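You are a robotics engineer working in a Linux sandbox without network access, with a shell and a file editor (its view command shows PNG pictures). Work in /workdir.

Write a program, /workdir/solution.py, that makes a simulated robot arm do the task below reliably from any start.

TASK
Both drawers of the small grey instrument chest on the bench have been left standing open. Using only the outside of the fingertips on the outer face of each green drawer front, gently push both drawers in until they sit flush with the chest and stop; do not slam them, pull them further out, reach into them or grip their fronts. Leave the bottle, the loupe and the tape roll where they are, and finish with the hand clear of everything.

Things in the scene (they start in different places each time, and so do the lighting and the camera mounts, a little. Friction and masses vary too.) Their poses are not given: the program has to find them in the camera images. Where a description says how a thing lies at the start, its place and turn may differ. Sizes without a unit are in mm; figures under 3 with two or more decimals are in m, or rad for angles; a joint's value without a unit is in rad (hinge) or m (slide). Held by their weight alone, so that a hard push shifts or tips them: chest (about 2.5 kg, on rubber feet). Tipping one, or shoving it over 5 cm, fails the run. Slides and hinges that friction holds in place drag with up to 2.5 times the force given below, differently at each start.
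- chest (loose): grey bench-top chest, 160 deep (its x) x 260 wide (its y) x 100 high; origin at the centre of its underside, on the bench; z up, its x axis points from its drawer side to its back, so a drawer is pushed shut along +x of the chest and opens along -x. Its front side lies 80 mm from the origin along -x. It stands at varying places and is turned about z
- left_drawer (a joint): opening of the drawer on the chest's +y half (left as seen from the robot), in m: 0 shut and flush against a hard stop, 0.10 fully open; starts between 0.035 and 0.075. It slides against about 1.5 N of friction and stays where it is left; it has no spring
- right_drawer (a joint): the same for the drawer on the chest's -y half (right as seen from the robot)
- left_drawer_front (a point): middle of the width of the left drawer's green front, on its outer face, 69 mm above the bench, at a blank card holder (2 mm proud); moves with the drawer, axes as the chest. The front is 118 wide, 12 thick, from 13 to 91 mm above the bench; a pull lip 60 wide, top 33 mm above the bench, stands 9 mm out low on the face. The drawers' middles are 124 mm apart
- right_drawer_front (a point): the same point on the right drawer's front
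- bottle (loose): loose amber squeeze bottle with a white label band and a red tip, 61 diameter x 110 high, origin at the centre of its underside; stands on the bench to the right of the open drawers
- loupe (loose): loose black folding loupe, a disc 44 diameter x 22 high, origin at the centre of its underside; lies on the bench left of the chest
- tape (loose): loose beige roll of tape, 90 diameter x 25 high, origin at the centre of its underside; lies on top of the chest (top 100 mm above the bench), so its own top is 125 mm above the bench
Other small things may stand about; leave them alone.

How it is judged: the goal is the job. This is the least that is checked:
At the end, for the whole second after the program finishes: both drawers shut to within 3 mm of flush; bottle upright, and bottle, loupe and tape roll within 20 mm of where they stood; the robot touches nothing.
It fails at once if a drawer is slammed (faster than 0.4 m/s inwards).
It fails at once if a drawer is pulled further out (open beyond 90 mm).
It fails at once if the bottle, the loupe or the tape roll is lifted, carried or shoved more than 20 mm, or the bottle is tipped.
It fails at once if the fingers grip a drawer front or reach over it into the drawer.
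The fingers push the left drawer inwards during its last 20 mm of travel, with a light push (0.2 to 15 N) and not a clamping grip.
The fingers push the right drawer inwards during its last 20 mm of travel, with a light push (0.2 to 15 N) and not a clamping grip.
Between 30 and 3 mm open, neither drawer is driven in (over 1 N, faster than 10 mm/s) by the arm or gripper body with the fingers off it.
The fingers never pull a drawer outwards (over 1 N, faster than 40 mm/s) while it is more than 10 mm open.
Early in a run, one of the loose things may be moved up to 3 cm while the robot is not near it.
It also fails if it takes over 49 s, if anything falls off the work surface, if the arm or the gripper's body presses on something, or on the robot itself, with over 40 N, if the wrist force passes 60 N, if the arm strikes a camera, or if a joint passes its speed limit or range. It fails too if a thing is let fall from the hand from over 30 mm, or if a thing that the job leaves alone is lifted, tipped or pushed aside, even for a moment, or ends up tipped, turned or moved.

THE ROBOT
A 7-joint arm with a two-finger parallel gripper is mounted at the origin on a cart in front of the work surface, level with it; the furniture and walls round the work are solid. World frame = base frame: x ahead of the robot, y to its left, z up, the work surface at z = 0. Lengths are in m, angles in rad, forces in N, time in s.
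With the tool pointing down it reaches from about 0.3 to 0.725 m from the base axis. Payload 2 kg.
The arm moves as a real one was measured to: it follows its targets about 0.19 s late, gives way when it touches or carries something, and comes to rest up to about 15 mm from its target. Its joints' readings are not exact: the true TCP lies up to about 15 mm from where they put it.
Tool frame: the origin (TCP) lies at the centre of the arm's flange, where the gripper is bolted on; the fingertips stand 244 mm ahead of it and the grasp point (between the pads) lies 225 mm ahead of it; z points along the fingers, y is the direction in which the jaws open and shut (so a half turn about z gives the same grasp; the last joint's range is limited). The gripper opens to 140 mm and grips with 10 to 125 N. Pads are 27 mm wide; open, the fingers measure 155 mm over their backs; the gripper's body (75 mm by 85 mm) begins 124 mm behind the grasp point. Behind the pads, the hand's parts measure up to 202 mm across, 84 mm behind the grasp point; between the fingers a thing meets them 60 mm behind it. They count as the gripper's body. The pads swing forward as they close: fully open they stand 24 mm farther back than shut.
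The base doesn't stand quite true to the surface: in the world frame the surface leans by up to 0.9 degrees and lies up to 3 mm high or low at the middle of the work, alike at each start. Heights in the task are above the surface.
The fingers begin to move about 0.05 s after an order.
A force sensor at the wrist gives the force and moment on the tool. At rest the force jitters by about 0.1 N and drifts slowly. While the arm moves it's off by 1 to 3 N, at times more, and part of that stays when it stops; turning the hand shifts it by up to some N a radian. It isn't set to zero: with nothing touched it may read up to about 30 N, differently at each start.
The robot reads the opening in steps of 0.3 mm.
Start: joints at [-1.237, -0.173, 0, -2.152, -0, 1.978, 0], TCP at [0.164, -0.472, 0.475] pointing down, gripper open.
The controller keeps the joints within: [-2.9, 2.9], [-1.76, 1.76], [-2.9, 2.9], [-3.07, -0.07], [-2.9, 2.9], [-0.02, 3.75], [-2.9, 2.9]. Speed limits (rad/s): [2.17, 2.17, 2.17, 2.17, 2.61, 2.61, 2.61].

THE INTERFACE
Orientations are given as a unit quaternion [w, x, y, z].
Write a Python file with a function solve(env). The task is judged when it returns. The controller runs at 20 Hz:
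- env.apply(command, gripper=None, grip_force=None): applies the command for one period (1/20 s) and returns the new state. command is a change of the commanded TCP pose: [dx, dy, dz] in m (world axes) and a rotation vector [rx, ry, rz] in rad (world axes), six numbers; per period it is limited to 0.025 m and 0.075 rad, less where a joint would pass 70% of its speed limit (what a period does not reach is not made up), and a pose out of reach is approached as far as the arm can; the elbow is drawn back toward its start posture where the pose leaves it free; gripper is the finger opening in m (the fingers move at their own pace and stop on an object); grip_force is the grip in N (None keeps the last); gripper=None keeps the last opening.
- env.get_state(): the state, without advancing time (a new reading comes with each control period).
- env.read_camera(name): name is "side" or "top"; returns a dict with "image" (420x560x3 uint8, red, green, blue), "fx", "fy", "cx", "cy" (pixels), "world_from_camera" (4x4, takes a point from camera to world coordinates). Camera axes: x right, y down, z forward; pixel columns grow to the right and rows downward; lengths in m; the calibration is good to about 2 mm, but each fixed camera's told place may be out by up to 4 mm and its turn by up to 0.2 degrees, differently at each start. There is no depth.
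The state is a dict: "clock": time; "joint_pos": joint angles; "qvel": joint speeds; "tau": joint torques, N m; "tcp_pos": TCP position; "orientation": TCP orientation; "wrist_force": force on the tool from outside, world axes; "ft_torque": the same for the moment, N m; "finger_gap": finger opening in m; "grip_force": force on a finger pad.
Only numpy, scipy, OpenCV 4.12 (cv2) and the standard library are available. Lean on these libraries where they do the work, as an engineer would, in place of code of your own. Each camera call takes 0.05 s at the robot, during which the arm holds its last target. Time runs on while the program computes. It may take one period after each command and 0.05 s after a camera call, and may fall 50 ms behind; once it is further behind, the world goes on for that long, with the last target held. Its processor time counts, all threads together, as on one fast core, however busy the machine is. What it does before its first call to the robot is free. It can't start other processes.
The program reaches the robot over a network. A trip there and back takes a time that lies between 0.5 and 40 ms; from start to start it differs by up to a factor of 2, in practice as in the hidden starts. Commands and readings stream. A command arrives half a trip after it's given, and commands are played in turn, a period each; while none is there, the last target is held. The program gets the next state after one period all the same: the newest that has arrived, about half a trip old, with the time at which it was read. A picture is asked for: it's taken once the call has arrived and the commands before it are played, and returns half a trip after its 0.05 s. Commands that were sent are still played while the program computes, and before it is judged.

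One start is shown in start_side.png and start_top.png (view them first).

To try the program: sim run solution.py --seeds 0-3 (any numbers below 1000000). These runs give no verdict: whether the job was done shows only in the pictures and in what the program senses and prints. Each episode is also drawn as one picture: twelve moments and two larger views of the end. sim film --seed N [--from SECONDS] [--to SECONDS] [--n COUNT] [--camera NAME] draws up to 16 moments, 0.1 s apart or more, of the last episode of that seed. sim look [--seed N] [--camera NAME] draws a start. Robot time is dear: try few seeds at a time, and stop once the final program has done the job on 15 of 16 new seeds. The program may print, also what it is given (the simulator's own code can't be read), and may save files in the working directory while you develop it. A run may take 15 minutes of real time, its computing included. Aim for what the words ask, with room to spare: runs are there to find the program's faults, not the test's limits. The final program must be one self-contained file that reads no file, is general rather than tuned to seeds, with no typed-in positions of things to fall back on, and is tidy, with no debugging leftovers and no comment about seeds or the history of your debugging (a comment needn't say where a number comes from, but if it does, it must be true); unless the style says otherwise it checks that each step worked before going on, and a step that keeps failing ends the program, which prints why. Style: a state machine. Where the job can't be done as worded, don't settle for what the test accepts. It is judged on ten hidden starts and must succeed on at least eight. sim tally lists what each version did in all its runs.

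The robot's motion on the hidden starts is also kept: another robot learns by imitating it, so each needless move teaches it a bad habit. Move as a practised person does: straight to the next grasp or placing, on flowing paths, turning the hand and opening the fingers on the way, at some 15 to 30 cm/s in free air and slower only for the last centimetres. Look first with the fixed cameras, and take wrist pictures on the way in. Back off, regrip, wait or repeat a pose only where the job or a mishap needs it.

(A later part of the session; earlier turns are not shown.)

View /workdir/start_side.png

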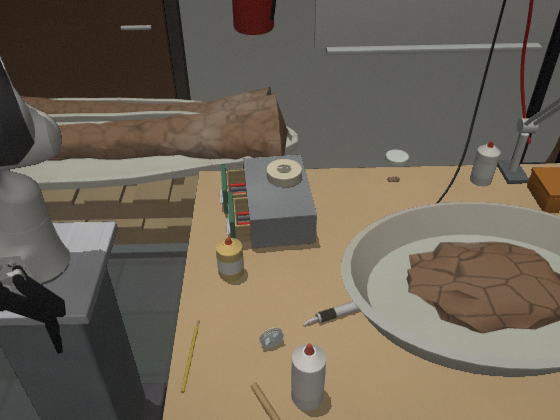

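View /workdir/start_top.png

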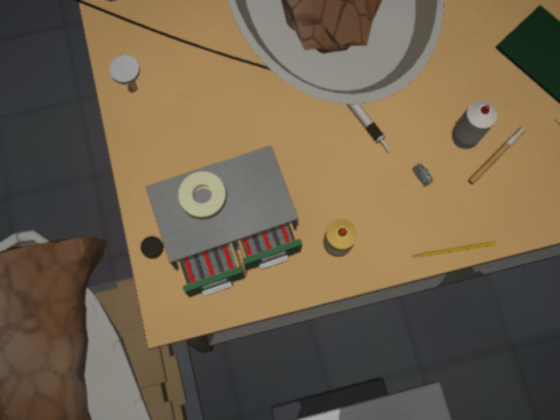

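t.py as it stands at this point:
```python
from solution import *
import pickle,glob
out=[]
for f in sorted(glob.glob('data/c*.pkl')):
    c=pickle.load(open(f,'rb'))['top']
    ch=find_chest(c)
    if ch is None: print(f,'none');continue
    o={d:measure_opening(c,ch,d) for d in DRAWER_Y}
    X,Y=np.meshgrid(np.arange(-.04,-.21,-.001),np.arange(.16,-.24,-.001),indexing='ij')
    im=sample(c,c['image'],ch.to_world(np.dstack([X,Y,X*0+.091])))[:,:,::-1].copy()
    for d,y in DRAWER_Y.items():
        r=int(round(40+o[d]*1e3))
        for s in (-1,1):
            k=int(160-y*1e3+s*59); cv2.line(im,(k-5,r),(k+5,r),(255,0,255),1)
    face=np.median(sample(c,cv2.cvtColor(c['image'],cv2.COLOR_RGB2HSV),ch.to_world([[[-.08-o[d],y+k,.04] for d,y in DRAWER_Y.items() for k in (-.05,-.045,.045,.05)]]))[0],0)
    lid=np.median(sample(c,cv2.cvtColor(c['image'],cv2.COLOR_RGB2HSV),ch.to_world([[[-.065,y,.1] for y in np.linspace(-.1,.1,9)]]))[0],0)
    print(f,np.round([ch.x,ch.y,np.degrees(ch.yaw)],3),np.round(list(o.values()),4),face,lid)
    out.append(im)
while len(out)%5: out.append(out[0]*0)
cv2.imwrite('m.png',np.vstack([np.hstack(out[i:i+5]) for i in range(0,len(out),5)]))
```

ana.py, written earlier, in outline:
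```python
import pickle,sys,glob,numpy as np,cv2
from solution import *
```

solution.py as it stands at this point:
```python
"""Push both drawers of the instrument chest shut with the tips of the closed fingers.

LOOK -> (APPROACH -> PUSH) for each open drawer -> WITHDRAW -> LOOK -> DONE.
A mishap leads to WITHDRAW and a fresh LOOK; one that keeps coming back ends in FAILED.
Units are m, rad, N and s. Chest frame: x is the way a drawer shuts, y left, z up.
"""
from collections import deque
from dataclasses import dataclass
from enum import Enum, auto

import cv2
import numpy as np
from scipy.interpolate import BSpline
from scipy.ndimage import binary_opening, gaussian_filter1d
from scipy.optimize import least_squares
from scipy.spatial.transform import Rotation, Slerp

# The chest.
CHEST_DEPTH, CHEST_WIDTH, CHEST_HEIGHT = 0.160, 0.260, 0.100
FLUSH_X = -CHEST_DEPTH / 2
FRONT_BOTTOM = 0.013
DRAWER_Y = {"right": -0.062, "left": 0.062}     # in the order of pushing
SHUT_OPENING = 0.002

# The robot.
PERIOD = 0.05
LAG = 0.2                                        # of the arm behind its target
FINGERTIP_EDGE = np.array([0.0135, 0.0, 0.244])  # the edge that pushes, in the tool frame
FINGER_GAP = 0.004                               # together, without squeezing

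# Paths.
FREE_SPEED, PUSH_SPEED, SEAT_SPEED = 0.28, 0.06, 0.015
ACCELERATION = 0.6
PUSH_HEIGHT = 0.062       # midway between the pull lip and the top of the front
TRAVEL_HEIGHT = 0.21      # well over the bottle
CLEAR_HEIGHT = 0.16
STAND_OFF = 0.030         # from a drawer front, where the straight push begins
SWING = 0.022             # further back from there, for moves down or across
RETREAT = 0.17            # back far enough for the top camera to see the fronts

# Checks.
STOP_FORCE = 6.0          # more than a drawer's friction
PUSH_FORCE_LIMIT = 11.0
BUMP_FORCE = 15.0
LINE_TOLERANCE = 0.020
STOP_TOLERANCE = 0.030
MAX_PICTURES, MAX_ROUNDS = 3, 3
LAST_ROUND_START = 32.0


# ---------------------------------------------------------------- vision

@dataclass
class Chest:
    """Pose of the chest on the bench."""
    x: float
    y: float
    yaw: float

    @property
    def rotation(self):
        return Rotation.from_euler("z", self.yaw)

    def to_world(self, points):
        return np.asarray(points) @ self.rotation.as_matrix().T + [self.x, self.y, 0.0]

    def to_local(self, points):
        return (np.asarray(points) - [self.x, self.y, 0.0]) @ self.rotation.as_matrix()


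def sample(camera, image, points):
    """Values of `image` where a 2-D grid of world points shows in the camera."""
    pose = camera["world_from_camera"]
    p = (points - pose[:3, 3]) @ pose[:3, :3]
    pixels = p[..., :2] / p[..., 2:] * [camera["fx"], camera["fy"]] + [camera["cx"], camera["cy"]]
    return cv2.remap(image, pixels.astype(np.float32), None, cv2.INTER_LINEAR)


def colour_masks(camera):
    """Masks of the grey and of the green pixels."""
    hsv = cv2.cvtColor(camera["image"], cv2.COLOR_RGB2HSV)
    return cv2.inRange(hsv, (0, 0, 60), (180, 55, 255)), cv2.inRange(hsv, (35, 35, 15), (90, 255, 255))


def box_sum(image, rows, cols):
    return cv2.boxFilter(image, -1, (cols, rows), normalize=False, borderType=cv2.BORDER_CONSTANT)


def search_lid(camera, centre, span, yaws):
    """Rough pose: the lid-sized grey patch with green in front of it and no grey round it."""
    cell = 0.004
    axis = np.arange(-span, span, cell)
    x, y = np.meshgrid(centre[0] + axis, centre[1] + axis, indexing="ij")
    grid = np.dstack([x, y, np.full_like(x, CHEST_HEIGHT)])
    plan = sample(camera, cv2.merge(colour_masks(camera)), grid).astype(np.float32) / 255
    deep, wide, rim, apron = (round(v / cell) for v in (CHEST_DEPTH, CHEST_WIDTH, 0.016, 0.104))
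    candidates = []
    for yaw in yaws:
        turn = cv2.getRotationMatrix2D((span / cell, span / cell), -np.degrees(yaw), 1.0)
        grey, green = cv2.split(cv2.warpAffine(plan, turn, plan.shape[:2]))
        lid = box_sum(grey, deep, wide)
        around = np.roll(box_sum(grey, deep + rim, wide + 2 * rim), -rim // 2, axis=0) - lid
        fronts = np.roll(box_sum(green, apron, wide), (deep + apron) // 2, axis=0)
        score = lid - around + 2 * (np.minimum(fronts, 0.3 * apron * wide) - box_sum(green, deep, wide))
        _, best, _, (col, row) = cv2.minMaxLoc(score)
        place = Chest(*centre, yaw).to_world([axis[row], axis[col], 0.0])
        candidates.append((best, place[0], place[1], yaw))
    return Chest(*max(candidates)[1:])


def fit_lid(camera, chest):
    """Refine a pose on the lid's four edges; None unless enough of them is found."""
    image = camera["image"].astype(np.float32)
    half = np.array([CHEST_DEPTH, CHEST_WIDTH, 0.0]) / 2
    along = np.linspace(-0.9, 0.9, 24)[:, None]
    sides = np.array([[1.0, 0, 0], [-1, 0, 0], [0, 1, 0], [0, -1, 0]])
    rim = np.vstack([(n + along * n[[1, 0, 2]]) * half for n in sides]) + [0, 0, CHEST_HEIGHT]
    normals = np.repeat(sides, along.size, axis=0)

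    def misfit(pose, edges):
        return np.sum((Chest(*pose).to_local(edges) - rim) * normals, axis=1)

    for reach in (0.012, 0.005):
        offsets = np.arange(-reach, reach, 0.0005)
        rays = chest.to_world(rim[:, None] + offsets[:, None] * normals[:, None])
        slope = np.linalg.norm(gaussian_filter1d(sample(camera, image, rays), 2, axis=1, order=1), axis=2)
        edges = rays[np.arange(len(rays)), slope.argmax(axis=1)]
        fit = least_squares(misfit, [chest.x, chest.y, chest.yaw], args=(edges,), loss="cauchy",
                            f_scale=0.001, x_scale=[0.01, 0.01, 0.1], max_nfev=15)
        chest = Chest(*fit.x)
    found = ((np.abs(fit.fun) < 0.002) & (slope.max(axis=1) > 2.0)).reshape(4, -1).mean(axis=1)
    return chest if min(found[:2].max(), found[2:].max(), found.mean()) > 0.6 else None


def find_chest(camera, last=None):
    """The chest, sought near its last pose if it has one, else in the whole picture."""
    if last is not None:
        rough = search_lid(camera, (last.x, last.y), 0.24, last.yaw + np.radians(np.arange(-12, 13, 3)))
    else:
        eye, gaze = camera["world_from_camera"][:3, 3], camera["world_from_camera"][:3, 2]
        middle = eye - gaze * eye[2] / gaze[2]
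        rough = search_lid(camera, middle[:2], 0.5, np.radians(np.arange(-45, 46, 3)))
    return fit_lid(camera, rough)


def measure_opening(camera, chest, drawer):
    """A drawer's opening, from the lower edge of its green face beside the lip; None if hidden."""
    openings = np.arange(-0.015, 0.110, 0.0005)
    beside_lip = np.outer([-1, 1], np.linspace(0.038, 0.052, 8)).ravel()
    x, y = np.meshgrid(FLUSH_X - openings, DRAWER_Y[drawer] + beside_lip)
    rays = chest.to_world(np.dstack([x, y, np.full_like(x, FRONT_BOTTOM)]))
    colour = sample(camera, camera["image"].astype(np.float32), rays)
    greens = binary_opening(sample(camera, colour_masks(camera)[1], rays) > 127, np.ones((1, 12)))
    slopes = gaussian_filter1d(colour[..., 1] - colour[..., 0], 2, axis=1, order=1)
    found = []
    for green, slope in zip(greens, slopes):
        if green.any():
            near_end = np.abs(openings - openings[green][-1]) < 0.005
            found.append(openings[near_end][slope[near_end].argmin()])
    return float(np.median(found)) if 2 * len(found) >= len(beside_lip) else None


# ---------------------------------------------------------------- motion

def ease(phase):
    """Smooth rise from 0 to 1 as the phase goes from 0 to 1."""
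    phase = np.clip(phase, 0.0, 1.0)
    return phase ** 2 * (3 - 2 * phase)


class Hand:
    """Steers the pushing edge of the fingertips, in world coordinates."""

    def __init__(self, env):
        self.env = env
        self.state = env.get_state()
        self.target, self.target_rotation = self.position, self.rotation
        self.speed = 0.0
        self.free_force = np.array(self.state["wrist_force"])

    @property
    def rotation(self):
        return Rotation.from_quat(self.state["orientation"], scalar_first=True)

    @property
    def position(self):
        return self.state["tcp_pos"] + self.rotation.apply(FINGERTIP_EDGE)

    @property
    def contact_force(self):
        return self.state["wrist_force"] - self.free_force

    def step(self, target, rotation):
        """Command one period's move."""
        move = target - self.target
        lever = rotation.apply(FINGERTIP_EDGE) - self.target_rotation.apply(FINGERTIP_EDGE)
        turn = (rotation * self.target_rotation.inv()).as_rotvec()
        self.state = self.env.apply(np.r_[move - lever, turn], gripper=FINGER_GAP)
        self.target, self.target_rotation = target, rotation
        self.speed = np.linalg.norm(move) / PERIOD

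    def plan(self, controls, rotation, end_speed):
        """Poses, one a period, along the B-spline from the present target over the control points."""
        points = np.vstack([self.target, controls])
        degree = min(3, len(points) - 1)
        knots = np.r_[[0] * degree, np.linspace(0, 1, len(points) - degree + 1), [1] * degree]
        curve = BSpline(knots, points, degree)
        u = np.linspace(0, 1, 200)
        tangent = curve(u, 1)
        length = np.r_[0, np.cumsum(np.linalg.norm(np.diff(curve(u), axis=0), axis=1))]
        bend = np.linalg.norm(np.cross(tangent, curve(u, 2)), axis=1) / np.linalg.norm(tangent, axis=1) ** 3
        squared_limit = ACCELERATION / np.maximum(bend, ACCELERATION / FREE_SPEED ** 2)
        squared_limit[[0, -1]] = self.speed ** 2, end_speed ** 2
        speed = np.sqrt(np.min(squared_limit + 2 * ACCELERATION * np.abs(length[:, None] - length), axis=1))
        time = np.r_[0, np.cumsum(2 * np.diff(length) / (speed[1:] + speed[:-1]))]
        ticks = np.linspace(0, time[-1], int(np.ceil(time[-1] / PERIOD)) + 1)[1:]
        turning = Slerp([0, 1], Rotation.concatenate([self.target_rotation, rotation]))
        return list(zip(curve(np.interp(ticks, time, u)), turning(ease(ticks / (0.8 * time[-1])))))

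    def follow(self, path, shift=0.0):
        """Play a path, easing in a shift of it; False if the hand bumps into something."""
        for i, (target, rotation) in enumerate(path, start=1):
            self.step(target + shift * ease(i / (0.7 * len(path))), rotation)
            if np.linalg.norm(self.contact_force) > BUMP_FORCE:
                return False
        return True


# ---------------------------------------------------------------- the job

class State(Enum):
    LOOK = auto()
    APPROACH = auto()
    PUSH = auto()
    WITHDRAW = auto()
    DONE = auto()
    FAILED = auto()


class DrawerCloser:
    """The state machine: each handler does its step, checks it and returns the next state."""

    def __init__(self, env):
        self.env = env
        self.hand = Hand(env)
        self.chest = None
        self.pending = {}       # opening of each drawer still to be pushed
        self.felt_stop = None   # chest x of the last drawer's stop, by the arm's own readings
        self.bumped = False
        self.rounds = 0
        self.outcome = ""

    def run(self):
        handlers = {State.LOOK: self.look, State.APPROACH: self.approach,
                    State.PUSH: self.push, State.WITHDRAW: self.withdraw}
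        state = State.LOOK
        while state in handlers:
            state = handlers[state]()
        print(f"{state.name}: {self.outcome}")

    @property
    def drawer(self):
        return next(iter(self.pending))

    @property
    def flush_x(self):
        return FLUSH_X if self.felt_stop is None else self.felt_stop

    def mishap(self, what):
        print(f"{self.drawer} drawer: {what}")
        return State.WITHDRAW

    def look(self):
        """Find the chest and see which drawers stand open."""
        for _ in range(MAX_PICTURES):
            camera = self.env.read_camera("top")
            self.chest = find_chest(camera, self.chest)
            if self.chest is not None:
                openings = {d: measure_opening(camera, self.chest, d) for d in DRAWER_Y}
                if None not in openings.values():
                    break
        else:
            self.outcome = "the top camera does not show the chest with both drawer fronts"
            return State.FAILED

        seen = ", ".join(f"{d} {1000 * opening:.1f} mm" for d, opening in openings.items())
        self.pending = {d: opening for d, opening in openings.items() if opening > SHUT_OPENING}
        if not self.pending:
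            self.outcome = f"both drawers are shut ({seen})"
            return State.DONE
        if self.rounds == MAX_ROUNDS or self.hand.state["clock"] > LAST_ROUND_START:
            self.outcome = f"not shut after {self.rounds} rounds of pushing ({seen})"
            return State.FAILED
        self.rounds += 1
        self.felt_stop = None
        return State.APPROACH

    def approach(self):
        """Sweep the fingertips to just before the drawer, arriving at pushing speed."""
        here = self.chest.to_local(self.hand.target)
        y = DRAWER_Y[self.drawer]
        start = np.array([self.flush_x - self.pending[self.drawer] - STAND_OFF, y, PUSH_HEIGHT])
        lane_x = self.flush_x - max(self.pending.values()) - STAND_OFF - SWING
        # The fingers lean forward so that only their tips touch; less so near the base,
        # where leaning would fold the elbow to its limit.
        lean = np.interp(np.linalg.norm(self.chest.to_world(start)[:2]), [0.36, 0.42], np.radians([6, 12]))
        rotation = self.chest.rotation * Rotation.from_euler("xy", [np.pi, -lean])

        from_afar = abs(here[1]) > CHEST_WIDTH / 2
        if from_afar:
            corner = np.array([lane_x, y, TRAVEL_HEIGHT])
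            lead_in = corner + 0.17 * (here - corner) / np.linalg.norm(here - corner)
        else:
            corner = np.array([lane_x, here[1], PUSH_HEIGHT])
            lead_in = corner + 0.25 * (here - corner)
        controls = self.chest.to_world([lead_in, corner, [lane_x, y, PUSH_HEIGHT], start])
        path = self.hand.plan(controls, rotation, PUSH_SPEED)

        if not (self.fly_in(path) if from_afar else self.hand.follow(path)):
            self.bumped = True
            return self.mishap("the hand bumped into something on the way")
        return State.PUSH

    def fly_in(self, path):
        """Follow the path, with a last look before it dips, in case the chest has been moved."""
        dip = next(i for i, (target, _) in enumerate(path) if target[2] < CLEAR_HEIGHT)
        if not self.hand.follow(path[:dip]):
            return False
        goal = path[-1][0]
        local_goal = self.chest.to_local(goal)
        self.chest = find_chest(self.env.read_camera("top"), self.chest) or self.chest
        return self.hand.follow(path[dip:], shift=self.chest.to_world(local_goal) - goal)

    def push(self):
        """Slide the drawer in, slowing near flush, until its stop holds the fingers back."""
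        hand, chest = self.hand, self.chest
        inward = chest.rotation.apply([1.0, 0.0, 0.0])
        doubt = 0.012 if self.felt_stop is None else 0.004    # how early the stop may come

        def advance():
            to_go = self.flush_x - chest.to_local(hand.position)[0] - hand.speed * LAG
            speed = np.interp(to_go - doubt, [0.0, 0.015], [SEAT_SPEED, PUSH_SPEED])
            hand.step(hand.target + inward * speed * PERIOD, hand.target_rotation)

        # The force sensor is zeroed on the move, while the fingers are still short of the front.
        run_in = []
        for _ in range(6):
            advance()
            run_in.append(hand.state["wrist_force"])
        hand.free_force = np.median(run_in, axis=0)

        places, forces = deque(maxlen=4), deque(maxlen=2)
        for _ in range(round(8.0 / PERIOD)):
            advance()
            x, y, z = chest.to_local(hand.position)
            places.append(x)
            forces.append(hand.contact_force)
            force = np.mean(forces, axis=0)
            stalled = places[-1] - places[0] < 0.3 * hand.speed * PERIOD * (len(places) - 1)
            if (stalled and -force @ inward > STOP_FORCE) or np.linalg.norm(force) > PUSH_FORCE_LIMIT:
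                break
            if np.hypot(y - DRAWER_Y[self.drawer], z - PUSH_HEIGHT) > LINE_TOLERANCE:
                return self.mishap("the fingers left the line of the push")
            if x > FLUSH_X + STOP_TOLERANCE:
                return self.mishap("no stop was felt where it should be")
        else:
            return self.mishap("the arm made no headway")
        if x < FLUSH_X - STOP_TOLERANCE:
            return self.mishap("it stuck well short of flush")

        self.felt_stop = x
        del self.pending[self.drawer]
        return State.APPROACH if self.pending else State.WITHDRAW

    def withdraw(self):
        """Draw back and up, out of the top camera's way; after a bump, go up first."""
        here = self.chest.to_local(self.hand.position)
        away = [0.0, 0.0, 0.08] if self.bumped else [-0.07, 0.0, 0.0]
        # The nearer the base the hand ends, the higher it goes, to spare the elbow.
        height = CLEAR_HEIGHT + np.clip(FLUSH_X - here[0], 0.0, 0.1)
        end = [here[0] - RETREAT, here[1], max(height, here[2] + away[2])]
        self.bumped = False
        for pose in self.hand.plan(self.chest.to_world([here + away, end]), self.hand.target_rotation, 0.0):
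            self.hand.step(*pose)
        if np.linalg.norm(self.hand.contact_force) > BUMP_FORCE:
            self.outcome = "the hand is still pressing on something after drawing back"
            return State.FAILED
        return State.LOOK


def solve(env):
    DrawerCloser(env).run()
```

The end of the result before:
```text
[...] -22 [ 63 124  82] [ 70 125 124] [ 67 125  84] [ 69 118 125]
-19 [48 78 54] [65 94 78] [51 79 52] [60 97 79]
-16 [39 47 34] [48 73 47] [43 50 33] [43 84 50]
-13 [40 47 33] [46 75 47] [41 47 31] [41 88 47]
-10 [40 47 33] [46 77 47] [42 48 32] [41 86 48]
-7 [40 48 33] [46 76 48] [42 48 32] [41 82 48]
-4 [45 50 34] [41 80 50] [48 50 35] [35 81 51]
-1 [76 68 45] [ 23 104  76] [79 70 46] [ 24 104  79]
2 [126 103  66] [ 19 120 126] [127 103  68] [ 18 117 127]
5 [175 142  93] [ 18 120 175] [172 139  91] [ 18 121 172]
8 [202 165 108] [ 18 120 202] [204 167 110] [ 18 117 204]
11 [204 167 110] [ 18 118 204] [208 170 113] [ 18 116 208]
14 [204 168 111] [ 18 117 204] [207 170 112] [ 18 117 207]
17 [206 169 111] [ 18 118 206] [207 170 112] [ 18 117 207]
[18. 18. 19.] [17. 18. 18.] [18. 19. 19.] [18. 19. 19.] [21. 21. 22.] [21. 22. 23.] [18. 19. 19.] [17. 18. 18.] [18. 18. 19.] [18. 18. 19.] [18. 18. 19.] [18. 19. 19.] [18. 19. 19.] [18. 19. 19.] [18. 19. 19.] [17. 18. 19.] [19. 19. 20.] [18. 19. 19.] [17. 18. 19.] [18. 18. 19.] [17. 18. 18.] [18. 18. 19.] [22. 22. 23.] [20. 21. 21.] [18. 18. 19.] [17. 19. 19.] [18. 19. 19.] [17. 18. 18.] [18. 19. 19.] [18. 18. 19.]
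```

```bash
cd /workdir; python3 - <<'E'
s=open('solution.py').read()
def rep(a,b):
    global s
    assert s.count(a)==1,a
    s=s.replace(a,b)
rep('''def colour_masks(camera):
    """Masks of the grey and of the green pixels."""
    hsv = cv2.cvtColor(camera["image"], cv2.COLOR_RGB2HSV)
    return cv2.inRange(hsv, (0, 0, 60), (180, 55, 255)), cv2.inRange(hsv, (35, 35, 15), (90, 255, 255))
''','''def grey_and_green(camera):
    """Two-channel mask of the grey pixels and the plainly green ones."""
    hsv = cv2.cvtColor(camera["image"], cv2.COLOR_RGB2HSV)
    return cv2.merge([cv2.inRange(hsv, (0, 0, 60), (180, 55, 255)),
                      cv2.inRange(hsv, (40, 50, 15), (90, 255, 255))])


def greener_than_bench(camera):
    """Mask that holds the shaded drawer faces even where glare tints them like the bench."""
    hsv = cv2.cvtColor(camera["image"], cv2.COLOR_RGB2HSV)
    bench_hue = int(np.median(hsv[..., 0][hsv[..., 1] > 80]))
    return cv2.inRange(hsv, (bench_hue + 6, 35, 15), (90, 255, 255))
''')
rep("cv2.merge(colour_masks(camera))","grey_and_green(camera)")
rep("colour_masks(camera)[1]","greener_than_bench(camera)")
open('solution.py','w').write(s)
E
python3 t.py | cut -c1-62; python3 -c "
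from ana import *
for f in sorted(glob.glob('data/a*.pkl')):
    d,r,ch=load(f);c=d['cams'][-1][2];ch=find_chest(c,ch);print([round(measure_opening(c,ch,k),4) for k in DRAWER_Y])"
(cat solution.py harness.txt; cat <<'E'
TAG='b'
def TAMPER(c,n):
    if n==1:
        c=dict(c);T=c['world_from_camera'].copy();a=T[0,3]*1e6%6.283;T[:2,3]+=0.03*np.array([np.cos(a),np.sin(a)]);c['world_from_camera']=T
    return c
E
) > dev.py; sim run dev.py --seeds 102-104; python3 ana.py b; cp m.png mb.png
(cat solution.py harness.txt; cat <<'E'
TAG='j'
_step=Hand.step
_push=DrawerCloser.push
def push(self):
    self.n=getattr(self,'n',0)+1
    jam={1:22,3:28}.get(self.n);k=[0];h=self.hand
    def step(t,r):
        _step(h,t,r);k[0]+=1
        if jam and k[0]>=jam: h.state=dict(h.state,wrist_force=h.state['wrist_force']+[-12,0,0])
    h.step=step
    r=_push(self);del h.step
    return r
DrawerCloser.push=push
E
) > dev.py; sim run dev.py --seeds 118; python3 ana.py j
```

```text
data/c00.pkl [0.621 0.115 9.974] [0.0495 0.045 ] [ 69. 132.  4
data/c01.pkl [0.586 0.155 0.649] [0.0508 0.0375] [ 74. 131.  4
data/c02.pkl [  0.598   0.146 -12.252] [0.062  0.0565] [ 71.5 
data/c03.pkl [  0.659   0.123 -14.279] [0.0695 0.066 ] [ 73.  
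data/c04.pkl [ 0.64   0.094 -7.31 ] [0.048 0.035] [ 72. 139.  
data/c05.pkl [  0.564   0.126 -12.497] [0.0475 0.057 ] [ 72.  
data/c06.pkl [ 0.617  0.165 -4.733] [0.0593 0.0735] [46.5 69.5
data/c07.pkl [ 0.625  0.159 -8.609] [0.0685 0.046 ] [ 74.5 143
data/c08.pkl [0.629 0.11  0.763] [0.0703 0.045 ] [ 72. 130.  3
data/c09.pkl [ 0.6    0.14  -6.898] [0.0523 0.0615] [58.5 77. 
data/c10.pkl [  0.675   0.102 -13.463] [0.0575 0.073 ] [30.  8
data/c11.pkl [0.573 0.031 7.581] [0.0365 0.067 ] [ 72. 141.  3
data/c12.pkl [  0.64    0.083 -11.184] [0.063  0.0475] [ 73.  
data/c13.pkl [ 0.678  0.133 -2.714] [0.037  0.0705] [ 74.5 140
data/c14.pkl [ 0.594  0.138 -1.67 ] [0.0415 0.049 ] [ 73.  135
data/c15.pkl [0.56  0.167 4.534] [0.0355 0.052 ] [ 72.  150.  
data/c16.pkl [ 0.599  0.045 -5.506] [0.036 0.043] [ 73.  149.5
data/c17.pkl [ 0.624  0.054 -5.912] [0.041 0.057] [ 73.5 147. 
data/c18.pkl [0.59  0.151 2.428] [0.036 0.062] [ 70.  140.   9
data/c19.pkl [ 0.609  0.082 -1.736] [0.0678 0.0425] [ 72. 147.
data/c20.pkl [  0.658   0.084 -14.136] [0.053 0.036] [ 72.  14
data/c21.pkl [0.594 0.121 1.154] [0.0735 0.052 ] [47.  71.5 41
data/c22.pkl [0.618 0.163 3.674] [0.0585 0.057 ] [ 74.  137.5 
data/c23.pkl [0.556 0.106 6.509] [0.0378 0.0335] [49.  70.5 45
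data/c24.pkl [0.661 0.159 9.904] [0.0575 0.0538] [43. 79. 47.]
data/c25.pkl [ 0.579  0.144 -5.193] [0.045  0.0525] [ 72.  142
data/c26.pkl [  0.685   0.131 -10.995] [0.034  0.0638] [ 75.  
data/c27.pkl [ 0.664  0.118 -9.067] [0.0345 0.054 ] [ 75. 142.
data/c28.pkl [0.562 0.165 2.537] [0.056  0.0565] [ 74.  130.5 
data/c29.pkl [0.631 0.095 0.413] [0.0643 0.0565] [56.5 73.  55
[-0.0005, -0.0005]
[-0.001, -0.0015]
[-0.0002, 0.0]
[0.0, 0.0]
[-0.0005, 0.0]
[-0.0005, -0.001]
seed 102: ran (12.17 s)
  peaks (forces smoothed over 0.04 s; joint_speed as a share of its limit): {'wrist_N': 8.9, 'joint_speed': 0.49}
  printed:
    DONE: both drawers are shut (right -0.5 mm, left -0.5 mm)
    log b653599
seed 103: ran (11.96 s, 0.07 s of it while the program computed)
  peaks (forces smoothed over 0.04 s; joint_speed as a share of its limit): {'wrist_N': 11.61, 'joint_speed': 0.6}
  printed:
    DONE: both drawers are shut (right -1.5 mm, left -1.5 mm)
    log b770320
seed 104: ran (13.29 s)
  peaks (forces smoothed over 0.04 s; joint_speed as a share of its limit): {'wrist_N': 8.81, 'joint_speed': 0.47}
  printed:
    DONE: both drawers are shut (right -1.0 mm, left -1.0 mm)
    log b724386
seed 102 drawn, picture: /workdir/pics/film_47_102.png
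seed 103 drawn, picture: /workdir/pics/film_47_103.png
seed 104 drawn, picture: /workdir/pics/film_47_104.png
3 run
data/b653599.pkl chest [575.6 122.5  -6.9] {'right': 52, 'left': 62} relook [24.5 17.3] end [ 0. -0.] q4min -2.89 q6max 2.72
   push 2.7s stop [-76.1 -65.3  64.4] zero at x -162 slide [-2.5 -0.1  2.5] max pre 3.3 peak x 7.3 norm 10.6 offline 5
   push 2.4s stop [-76.3  59.6  64.4] zero at x -161 slide [-3.8 -2.   3.4] max pre 4.5 peak x 6.8 norm 8.7 offline 3
data/b724386.pkl chest [610.4  87.5 -11.2] {'right': 63, 'left': 48} relook [29.6 -4.9] end [-0.1 -0. ] q4min -2.84 q6max 2.73
   push 3.8s stop [-66.  -67.4  64.5] zero at x -174 slide [-3.2 -2.2  3. ] max pre 4.4 peak x 7.1 norm 9.2 offline 6
   push 2.4s stop [-65.7  61.2  64.4] zero at x -139 slide [-1.3 -0.4  1.3] max pre 1.9 peak x 7.1 norm 8.5 offline 3
data/b770320.pkl chest [585.8  57.9   7.6] {'right': 37, 'left': 67} relook [-13.3 -26.8] end [-0.  0.] q4min -2.96 q6max 2.72
   push 2.7s stop [-73.6 -61.6  64.9] zero at x -147 slide [-3.8  0.   4. ] max pre 4.4 peak x 9.2 norm 13.0 offline 3
   push 2.4s stop [-72.8  61.8  64.2] zero at x -166 slide [-2.8  0.3  2.4] max pre 3.9 peak x 6.8 norm 9.6 offline 3
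seed 118: ran (22.32 s)
  peaks (forces smoothed over 0.04 s; joint_speed as a share of its limit): {'wrist_N': 8.29, 'joint_speed': 0.48}
  printed:
    DONE: both drawers are shut (right 0.0 mm, left 0.0 mm)
    log j602063
seed 118 drawn, picture: /workdir/pics/film_48_118.png
1 run
data/j602063.pkl chest [663.9 117.6  -9.1] {'right': 35, 'left': 54} relook [0.1 0.1] end [-0.1 -0.1] q4min -2.77 q6max 2.72
   push 1.2s stop [-95.  -63.4  64.7] zero at x -144 slide [ 0.1 -0.1  0.5] max pre 1.7 peak x 2.0 norm 2.8 offline 5
   push 4.3s stop [-67.8  61.1  65.1] zero at x -174 slide [-2.  -0.6  0.9] max pre 3.2 peak x 6.7 norm 7.6 offline 3
   push 1.5s stop [-85.3 -65.   63.9] zero at x -128 slide [ 0.1  0.1 -0.2] max pre 2.2 peak x 2.4 norm 2.5 offline 5
   push 3.0s stop [-67.5 -61.   63.7] zero at x -123 slide [-2.  -0.2  1.5] max pre 2.6 peak x 6.9 norm 8.2 offline 3
```

```bash
cd /workdir; python3 -c "
from ana import *
d,r,ch=load('data/b770320.pkl')
n=[n for n in d['notes'] if n[0]=='push'][0]
f0=ch.rotation.inv().apply(n[6]-d['s0']['wrist_force'])
for k in list(range(n[1]-16,n[1]+14,2))+list(range(n[2]-14,n[2]+44,2)): print(k-n[2],r[k,1:7],r[k,7:]-f0)
"
```

View /workdir/pics/film_47_103.png

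```text
-69 [-207.3  -73.6  176.5 -231.7 -113.6  199.6] [ 1.3 -1.1  2.7]
-67 [-198.5  -60.9  158.2 -211.   -81.6  184.1] [ 1.7 -0.4  1.2]
-65 [-193.2  -54.9  134.2 -205.5  -70.   173.1] [0.5 0.5 1. ]
-63 [-189.3  -55.2  108.7 -198.8  -64.   160.1] [-0.1 -1.4  1.4]
-61 [-183.8  -58.8   86.8 -193.   -61.1  140.8] [ 0.7  0.2 -0.3]
-59 [-174.9  -61.9   72.3 -189.4  -61.7  117.9] [-0.2  2.5 -0.2]
-57 [-161.9  -62.    64.5 -186.2  -64.5   96.7] [-2.  -0.4 -0.3]
-55 [-150.3  -62.    62.1 -180.8  -66.7   80.3] [-0.9 -0.7 -0.2]
-53 [-143.5  -62.    62.  -172.   -65.7   69.9] [-0.9 -1.9  0. ]
-51 [-137.5  -62.    62.  -161.2  -63.2   65.1] [0.5 0.  0.5]
-49 [-131.5  -62.    62.  -151.3  -61.5   63.8] [-0.1 -0.1 -0.1]
-47 [-125.5  -62.    62.  -143.3  -60.9   63.8] [-1.  -0.4  0.4]
-45 [-119.5  -62.    62.  -136.8  -61.1   64.2] [-0.3 -0.6  1.5]
-43 [-113.5  -62.    62.  -131.1  -61.6   64.4] [-0.7 -0.7  0.7]
-41 [-107.5  -62.    62.  -125.6  -62.1   64.6] [ 0.1 -0.9  1. ]
-14 [-70.3 -62.   62.  -82.4 -61.5  64.8] [-3.6 -0.   4.2]
-12 [-68.8 -62.   62.  -80.9 -61.5  64.9] [-4.3 -0.4  3.6]
-10 [-67.3 -62.   62.  -79.4 -61.5  64.9] [-4.4 -0.2  3.9]
-8 [-65.8 -62.   62.  -77.8 -61.5  64.9] [-4.1 -0.8  3.8]
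-6 [-64.3 -62.   62.  -76.3 -61.5  64.9] [-3.6  0.2  3.5]
-4 [-62.8 -62.   62.  -74.7 -61.5  65. ] [-4.  -0.1  4.5]
-2 [-61.3 -62.   62.  -73.6 -61.7  64.9] [-8.8  1.4  9.4]
0 [-62.4 -62.   62.  -73.6 -61.6  64.9] [-8.6  0.8  8.4]
2 [-69.3 -62.   62.  -73.6 -61.6  65. ] [-8.4  0.6  7.8]
4 [-82.4 -62.   62.  -73.7 -61.6  64.9] [-6.7  1.5  7. ]
6 [-101.3  -61.9   62.   -75.1  -61.8   63.9] [ 0.5 -0.5  1.1]
8 [-126.   -61.3   62.   -81.7  -62.7   60.2] [1.4 1.1 0.8]
10 [-149.3  -59.4   62.   -96.6  -64.2   55.3] [ 1.8 -1.5  0.1]
12 [-166.4  -55.    62.  -117.7  -65.6   52. ] [-0.2 -0.2  1.4]
14 [-176.6  -47.5   62.  -139.   -65.4   51.4] [-0.9 -0.6  1.5]
16 [-183.2  -34.8   62.  -155.9  -61.7   52.7] [-0.2 -1.3  0.1]
18 [-187.4  -15.2   62.  -167.2  -54.    54.6] [-0.8 -1.1  0.4]
20 [-189.4   10.2   62.  -174.4  -40.4   55.8] [ 0.2 -1.2  1.5]
22 [-188.1   33.3   62.  -178.1  -19.5   56.7] [-1.3 -2.2  0.1]
24 [-183.9   50.    62.  -178.9    6.2   57.7] [ 0.6 -0.8  1.4]
26 [-177.6   59.4   62.  -177.7   30.4   59. ] [-2.1  0.3  0.6]
28 [-170.5   62.    62.  -176.9   47.7   59.4] [ 0.4  0.9 -0.4]
30 [-164.5   62.    62.  -175.2   55.8   60.4] [0.1 0.4 0.6]
32 [-158.5   62.    62.  -171.1   58.4   62.5] [-1.   0.4  1.9]
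34 [-152.5   62.    62.  -166.    59.8   64.2] [ 0.  -0.4  0.6]
36 [-146.5   62.    62.  -160.6   60.7   65. ] [ 0.6 -0.8  1.2]
38 [-140.5   62.    62.  -155.1   61.5   65.2] [-0.2  0.2  1.1]
40 [-134.5   62.    62.  -149.6   62.    65.2] [-0.3 -0.4  1.3]
42 [-128.5   62.    62.  -144.    62.3   65. ] [-0.4 -1.   1.1]
```

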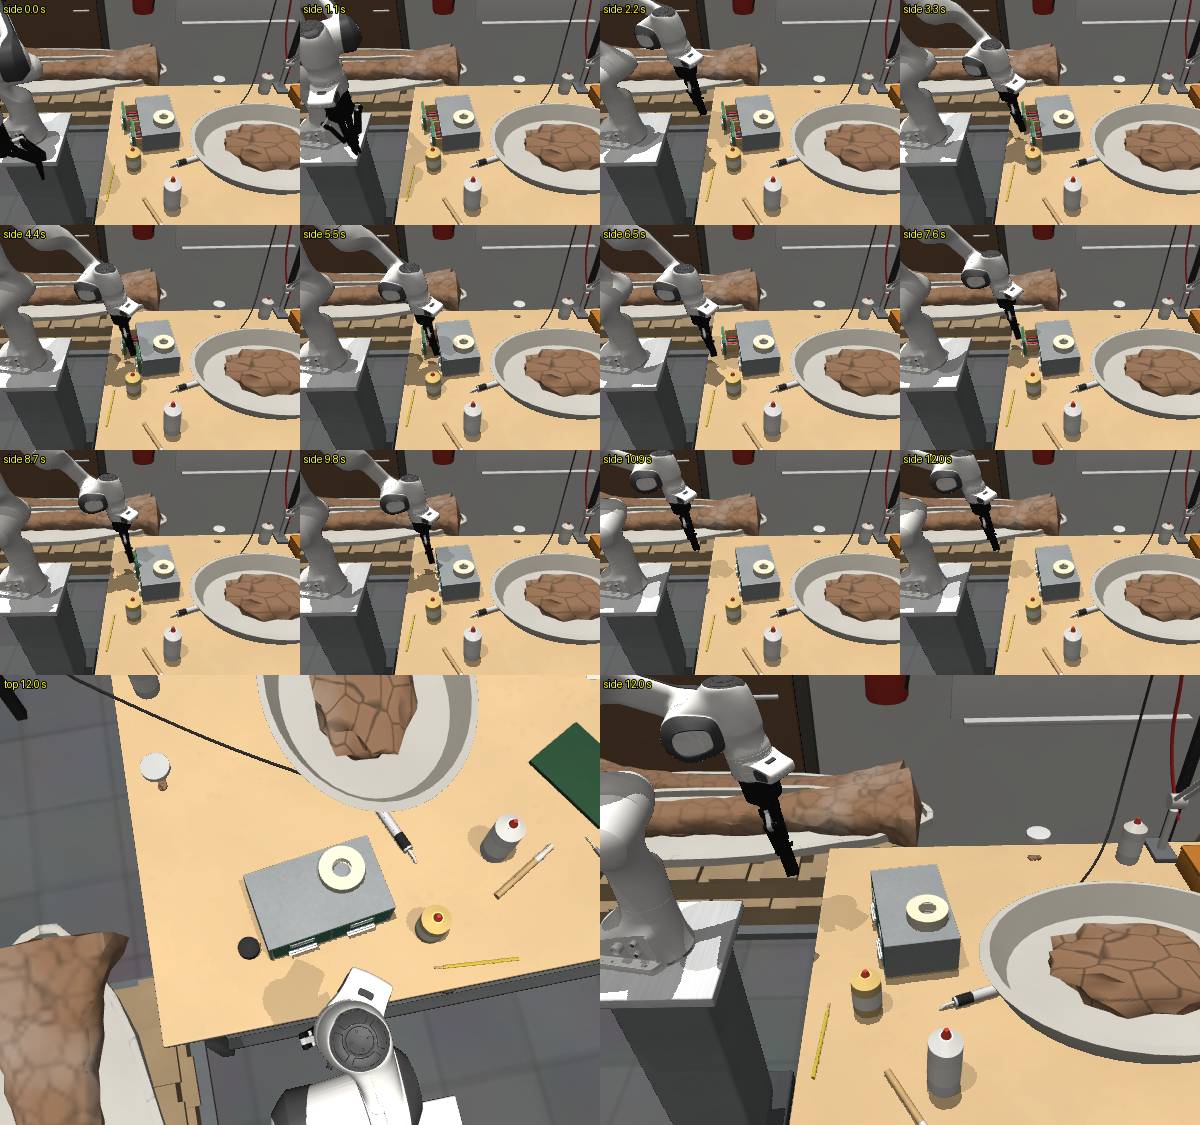

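```bash
cd /workdir; python3 -m pyflakes solution.py 2>&1 | head -3; sim run solution.py --seeds 200-215 | grep -v drawn | sed 's/peaks (.*limit)://' ; ls pics | grep _2[01][0-9]
```

```text
seed 200: ran (13.11 s, 0.07 s of it while the program computed)
   {'wrist_N': 8.92, 'joint_speed': 0.37}
  printed:
    DONE: both drawers are shut (right 0.3 mm, left 0.5 mm)
seed 201: ran (12.72 s, 0.07 s of it while the program computed)
   {'wrist_N': 10.17, 'joint_speed': 0.48}
  printed:
    DONE: both drawers are shut (right -1.0 mm, left -0.7 mm)
seed 202: ran (11.72 s, 0.12 s of it while the program computed)
   {'wrist_N': 9.48, 'joint_speed': 0.56}
  printed:
    DONE: both drawers are shut (right -1.2 mm, left -1.5 mm)
seed 203: ran (12.74 s, 0.05 s of it while the program computed)
   {'wrist_N': 8.84, 'joint_speed': 0.4}
  printed:
    DONE: both drawers are shut (right -1.5 mm, left -1.5 mm)
seed 204: ran (12.1 s)
   {'wrist_N': 8.44, 'joint_speed': 0.37}
  printed:
    DONE: both drawers are shut (right -2.0 mm, left -1.5 mm)
seed 205: ran (12.4 s)
   {'wrist_N': 8.58, 'joint_speed': 0.4}
  printed:
    DONE: both drawers are shut (right -2.0 mm, left -2.0 mm)
seed 206: ran (13.3 s, 0.07 s of it while the program computed)
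   {'wrist_N': 8.03, 'joint_speed': 0.4}
  printed:
    DONE: both drawers are shut (right 0.0 mm, left 0.0 mm)
seed 207: ran (12.44 s)
   {'wrist_N': 9.85, 'joint_speed': 0.58}
  printed:
    DONE: both drawers are shut (right -0.7 mm, left -1.5 mm)
seed 208: ran (13.15 s)
   {'wrist_N': 8.88, 'joint_speed': 0.43}
  printed:
    DONE: both drawers are shut (right -1.5 mm, left -0.5 mm)
seed 209: ran (12.69 s)
   {'wrist_N': 9.94, 'joint_speed': 0.38}
  printed:
    DONE: both drawers are shut (right -0.5 mm, left -0.5 mm)
seed 210: ran (11.78 s, 0.06 s of it while the program computed)
   {'wrist_N': 10.64, 'joint_speed': 0.57}
  printed:
    DONE: both drawers are shut (right -1.0 mm, left -0.5 mm)
seed 211: ran (12.58 s, 0.09 s of it while the program computed)
   {'wrist_N': 8.53, 'joint_speed': 0.48}
  printed:
    DONE: both drawers are shut (right -1.5 mm, left -1.5 mm)
seed 212: ran (11.1 s)
   {'wrist_N': 11.27, 'joint_speed': 0.6}
  printed:
    DONE: both drawers are shut (right -0.5 mm, left -0.5 mm)
seed 213: ran (13.19 s)
   {'wrist_N': 8.34, 'joint_speed': 0.37}
  printed:
    DONE: both drawers are shut (right 0.0 mm, left 0.0 mm)
seed 214: ran (12.7 s)
   {'wrist_N': 8.91, 'joint_speed': 0.49}
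  printed:
    DONE: both drawers are shut (right -0.5 mm, left -0.5 mm)
seed 215: ran (12.26 s, 0.07 s of it while the program computed)
   {'wrist_N': 10.06, 'joint_speed': 0.52}
  printed:
    DONE: both drawers are shut (right -1.0 mm, left -1.0 mm)
16 run
film_64_200.png
film_64_201.png
film_64_202.png
film_64_203.png
film_64_204.png
film_64_205.png
film_64_206.png
film_64_207.png
film_64_208.png
film_64_209.png
film_64_210.png
film_64_211.png
film_64_212.png
film_64_213.png
film_64_214.png
film_64_215.png
```

```bash
cd /workdir; python3 -c "
import cv2,numpy as np
T=[];D=[]
for s in range(200,216):
    f=cv2.imread(f'pics/film_64_{s}.png')
    t=f[760:1060,110:490].copy();cv2.putText(t,str(s),(5,20),0,.7,(255,255,255),2);T.append(t)
    a=f[60:225,80:240];b=f[510:675,980:1140]
    D.append(cv2.resize(np.hstack([a,np.clip(cv2.absdiff(a,b).astype(int)*3,0,255).astype('u1')]),None,fx=1.5,fy=1.5))
g=lambda L:np.vstack([np.hstack(L[i:i+4]) for i in range(0,16,4)])
cv2.imwrite('m.png',g(T));cv2.imwrite('z.png',g(D))"; sim tally | tail -12
```

View /workdir/m.png

View /workdir/z.png

```text
version 1, cap.py: 30 runs, on seeds 0-7,100-121; peak wrist force 0 N, highest fall 0 mm, largest shift of a thing to be left alone 0 mm
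version 2, watch.py: 6 runs, on seeds 0-5; peak wrist force 0 N, highest fall 0 mm, largest shift of a thing to be left alone 0 mm
version 3, dev.py: 2 runs, on seeds 0-1; peak wrist force 13 N, highest fall 0 mm, largest shift of a thing to be left alone 0 mm
version 4, dev.py: 6 runs, on seeds 2-7; peak wrist force 13 N, highest fall 0 mm, largest shift of a thing to be left alone 0 mm
version 5, dev.py: 3 runs, on seeds 102-104; peak wrist force 12 N, highest fall 0 mm, largest shift of a thing to be left alone 0 mm
version 6, dev.py: 1 runs, on seeds 118; peak wrist force 8 N, highest fall 0 mm, largest shift of a thing to be left alone 0 mm
version 7, solution.py as it stands: 16 runs, on seeds 200-215; peak wrist force 11 N, highest fall 0 mm, largest shift of a thing to be left alone 0 mm
```

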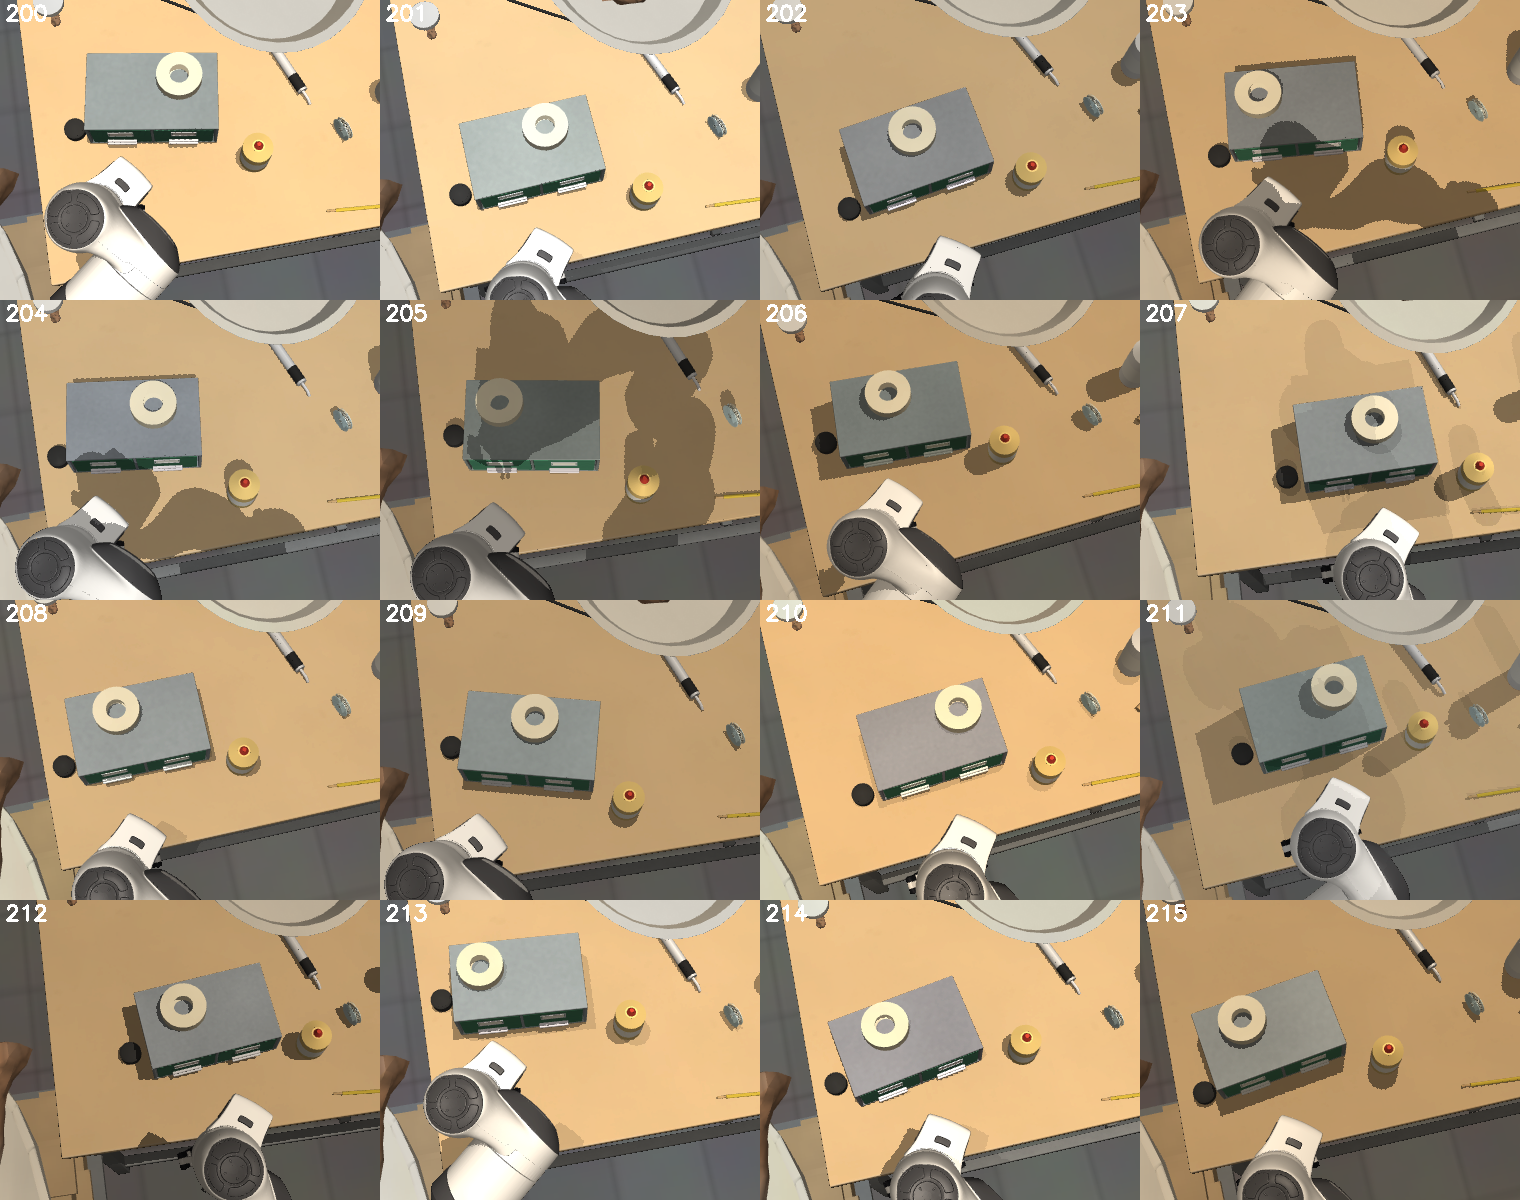

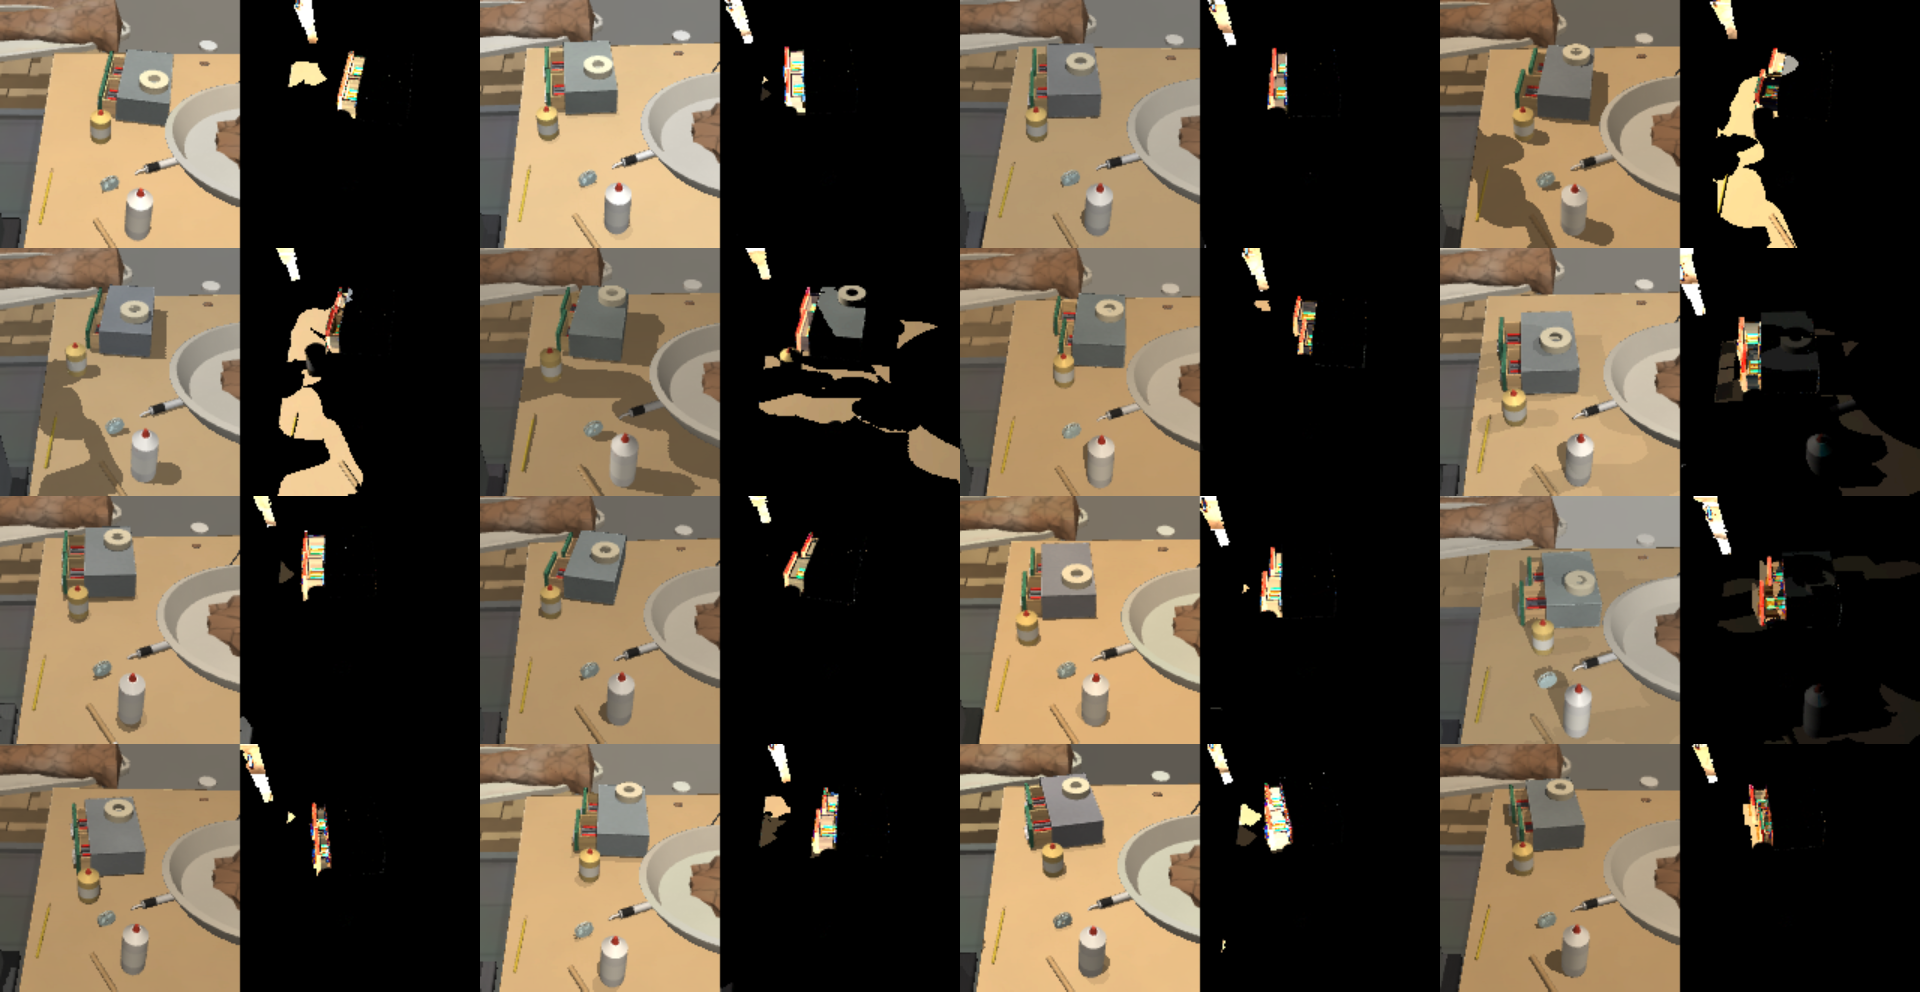

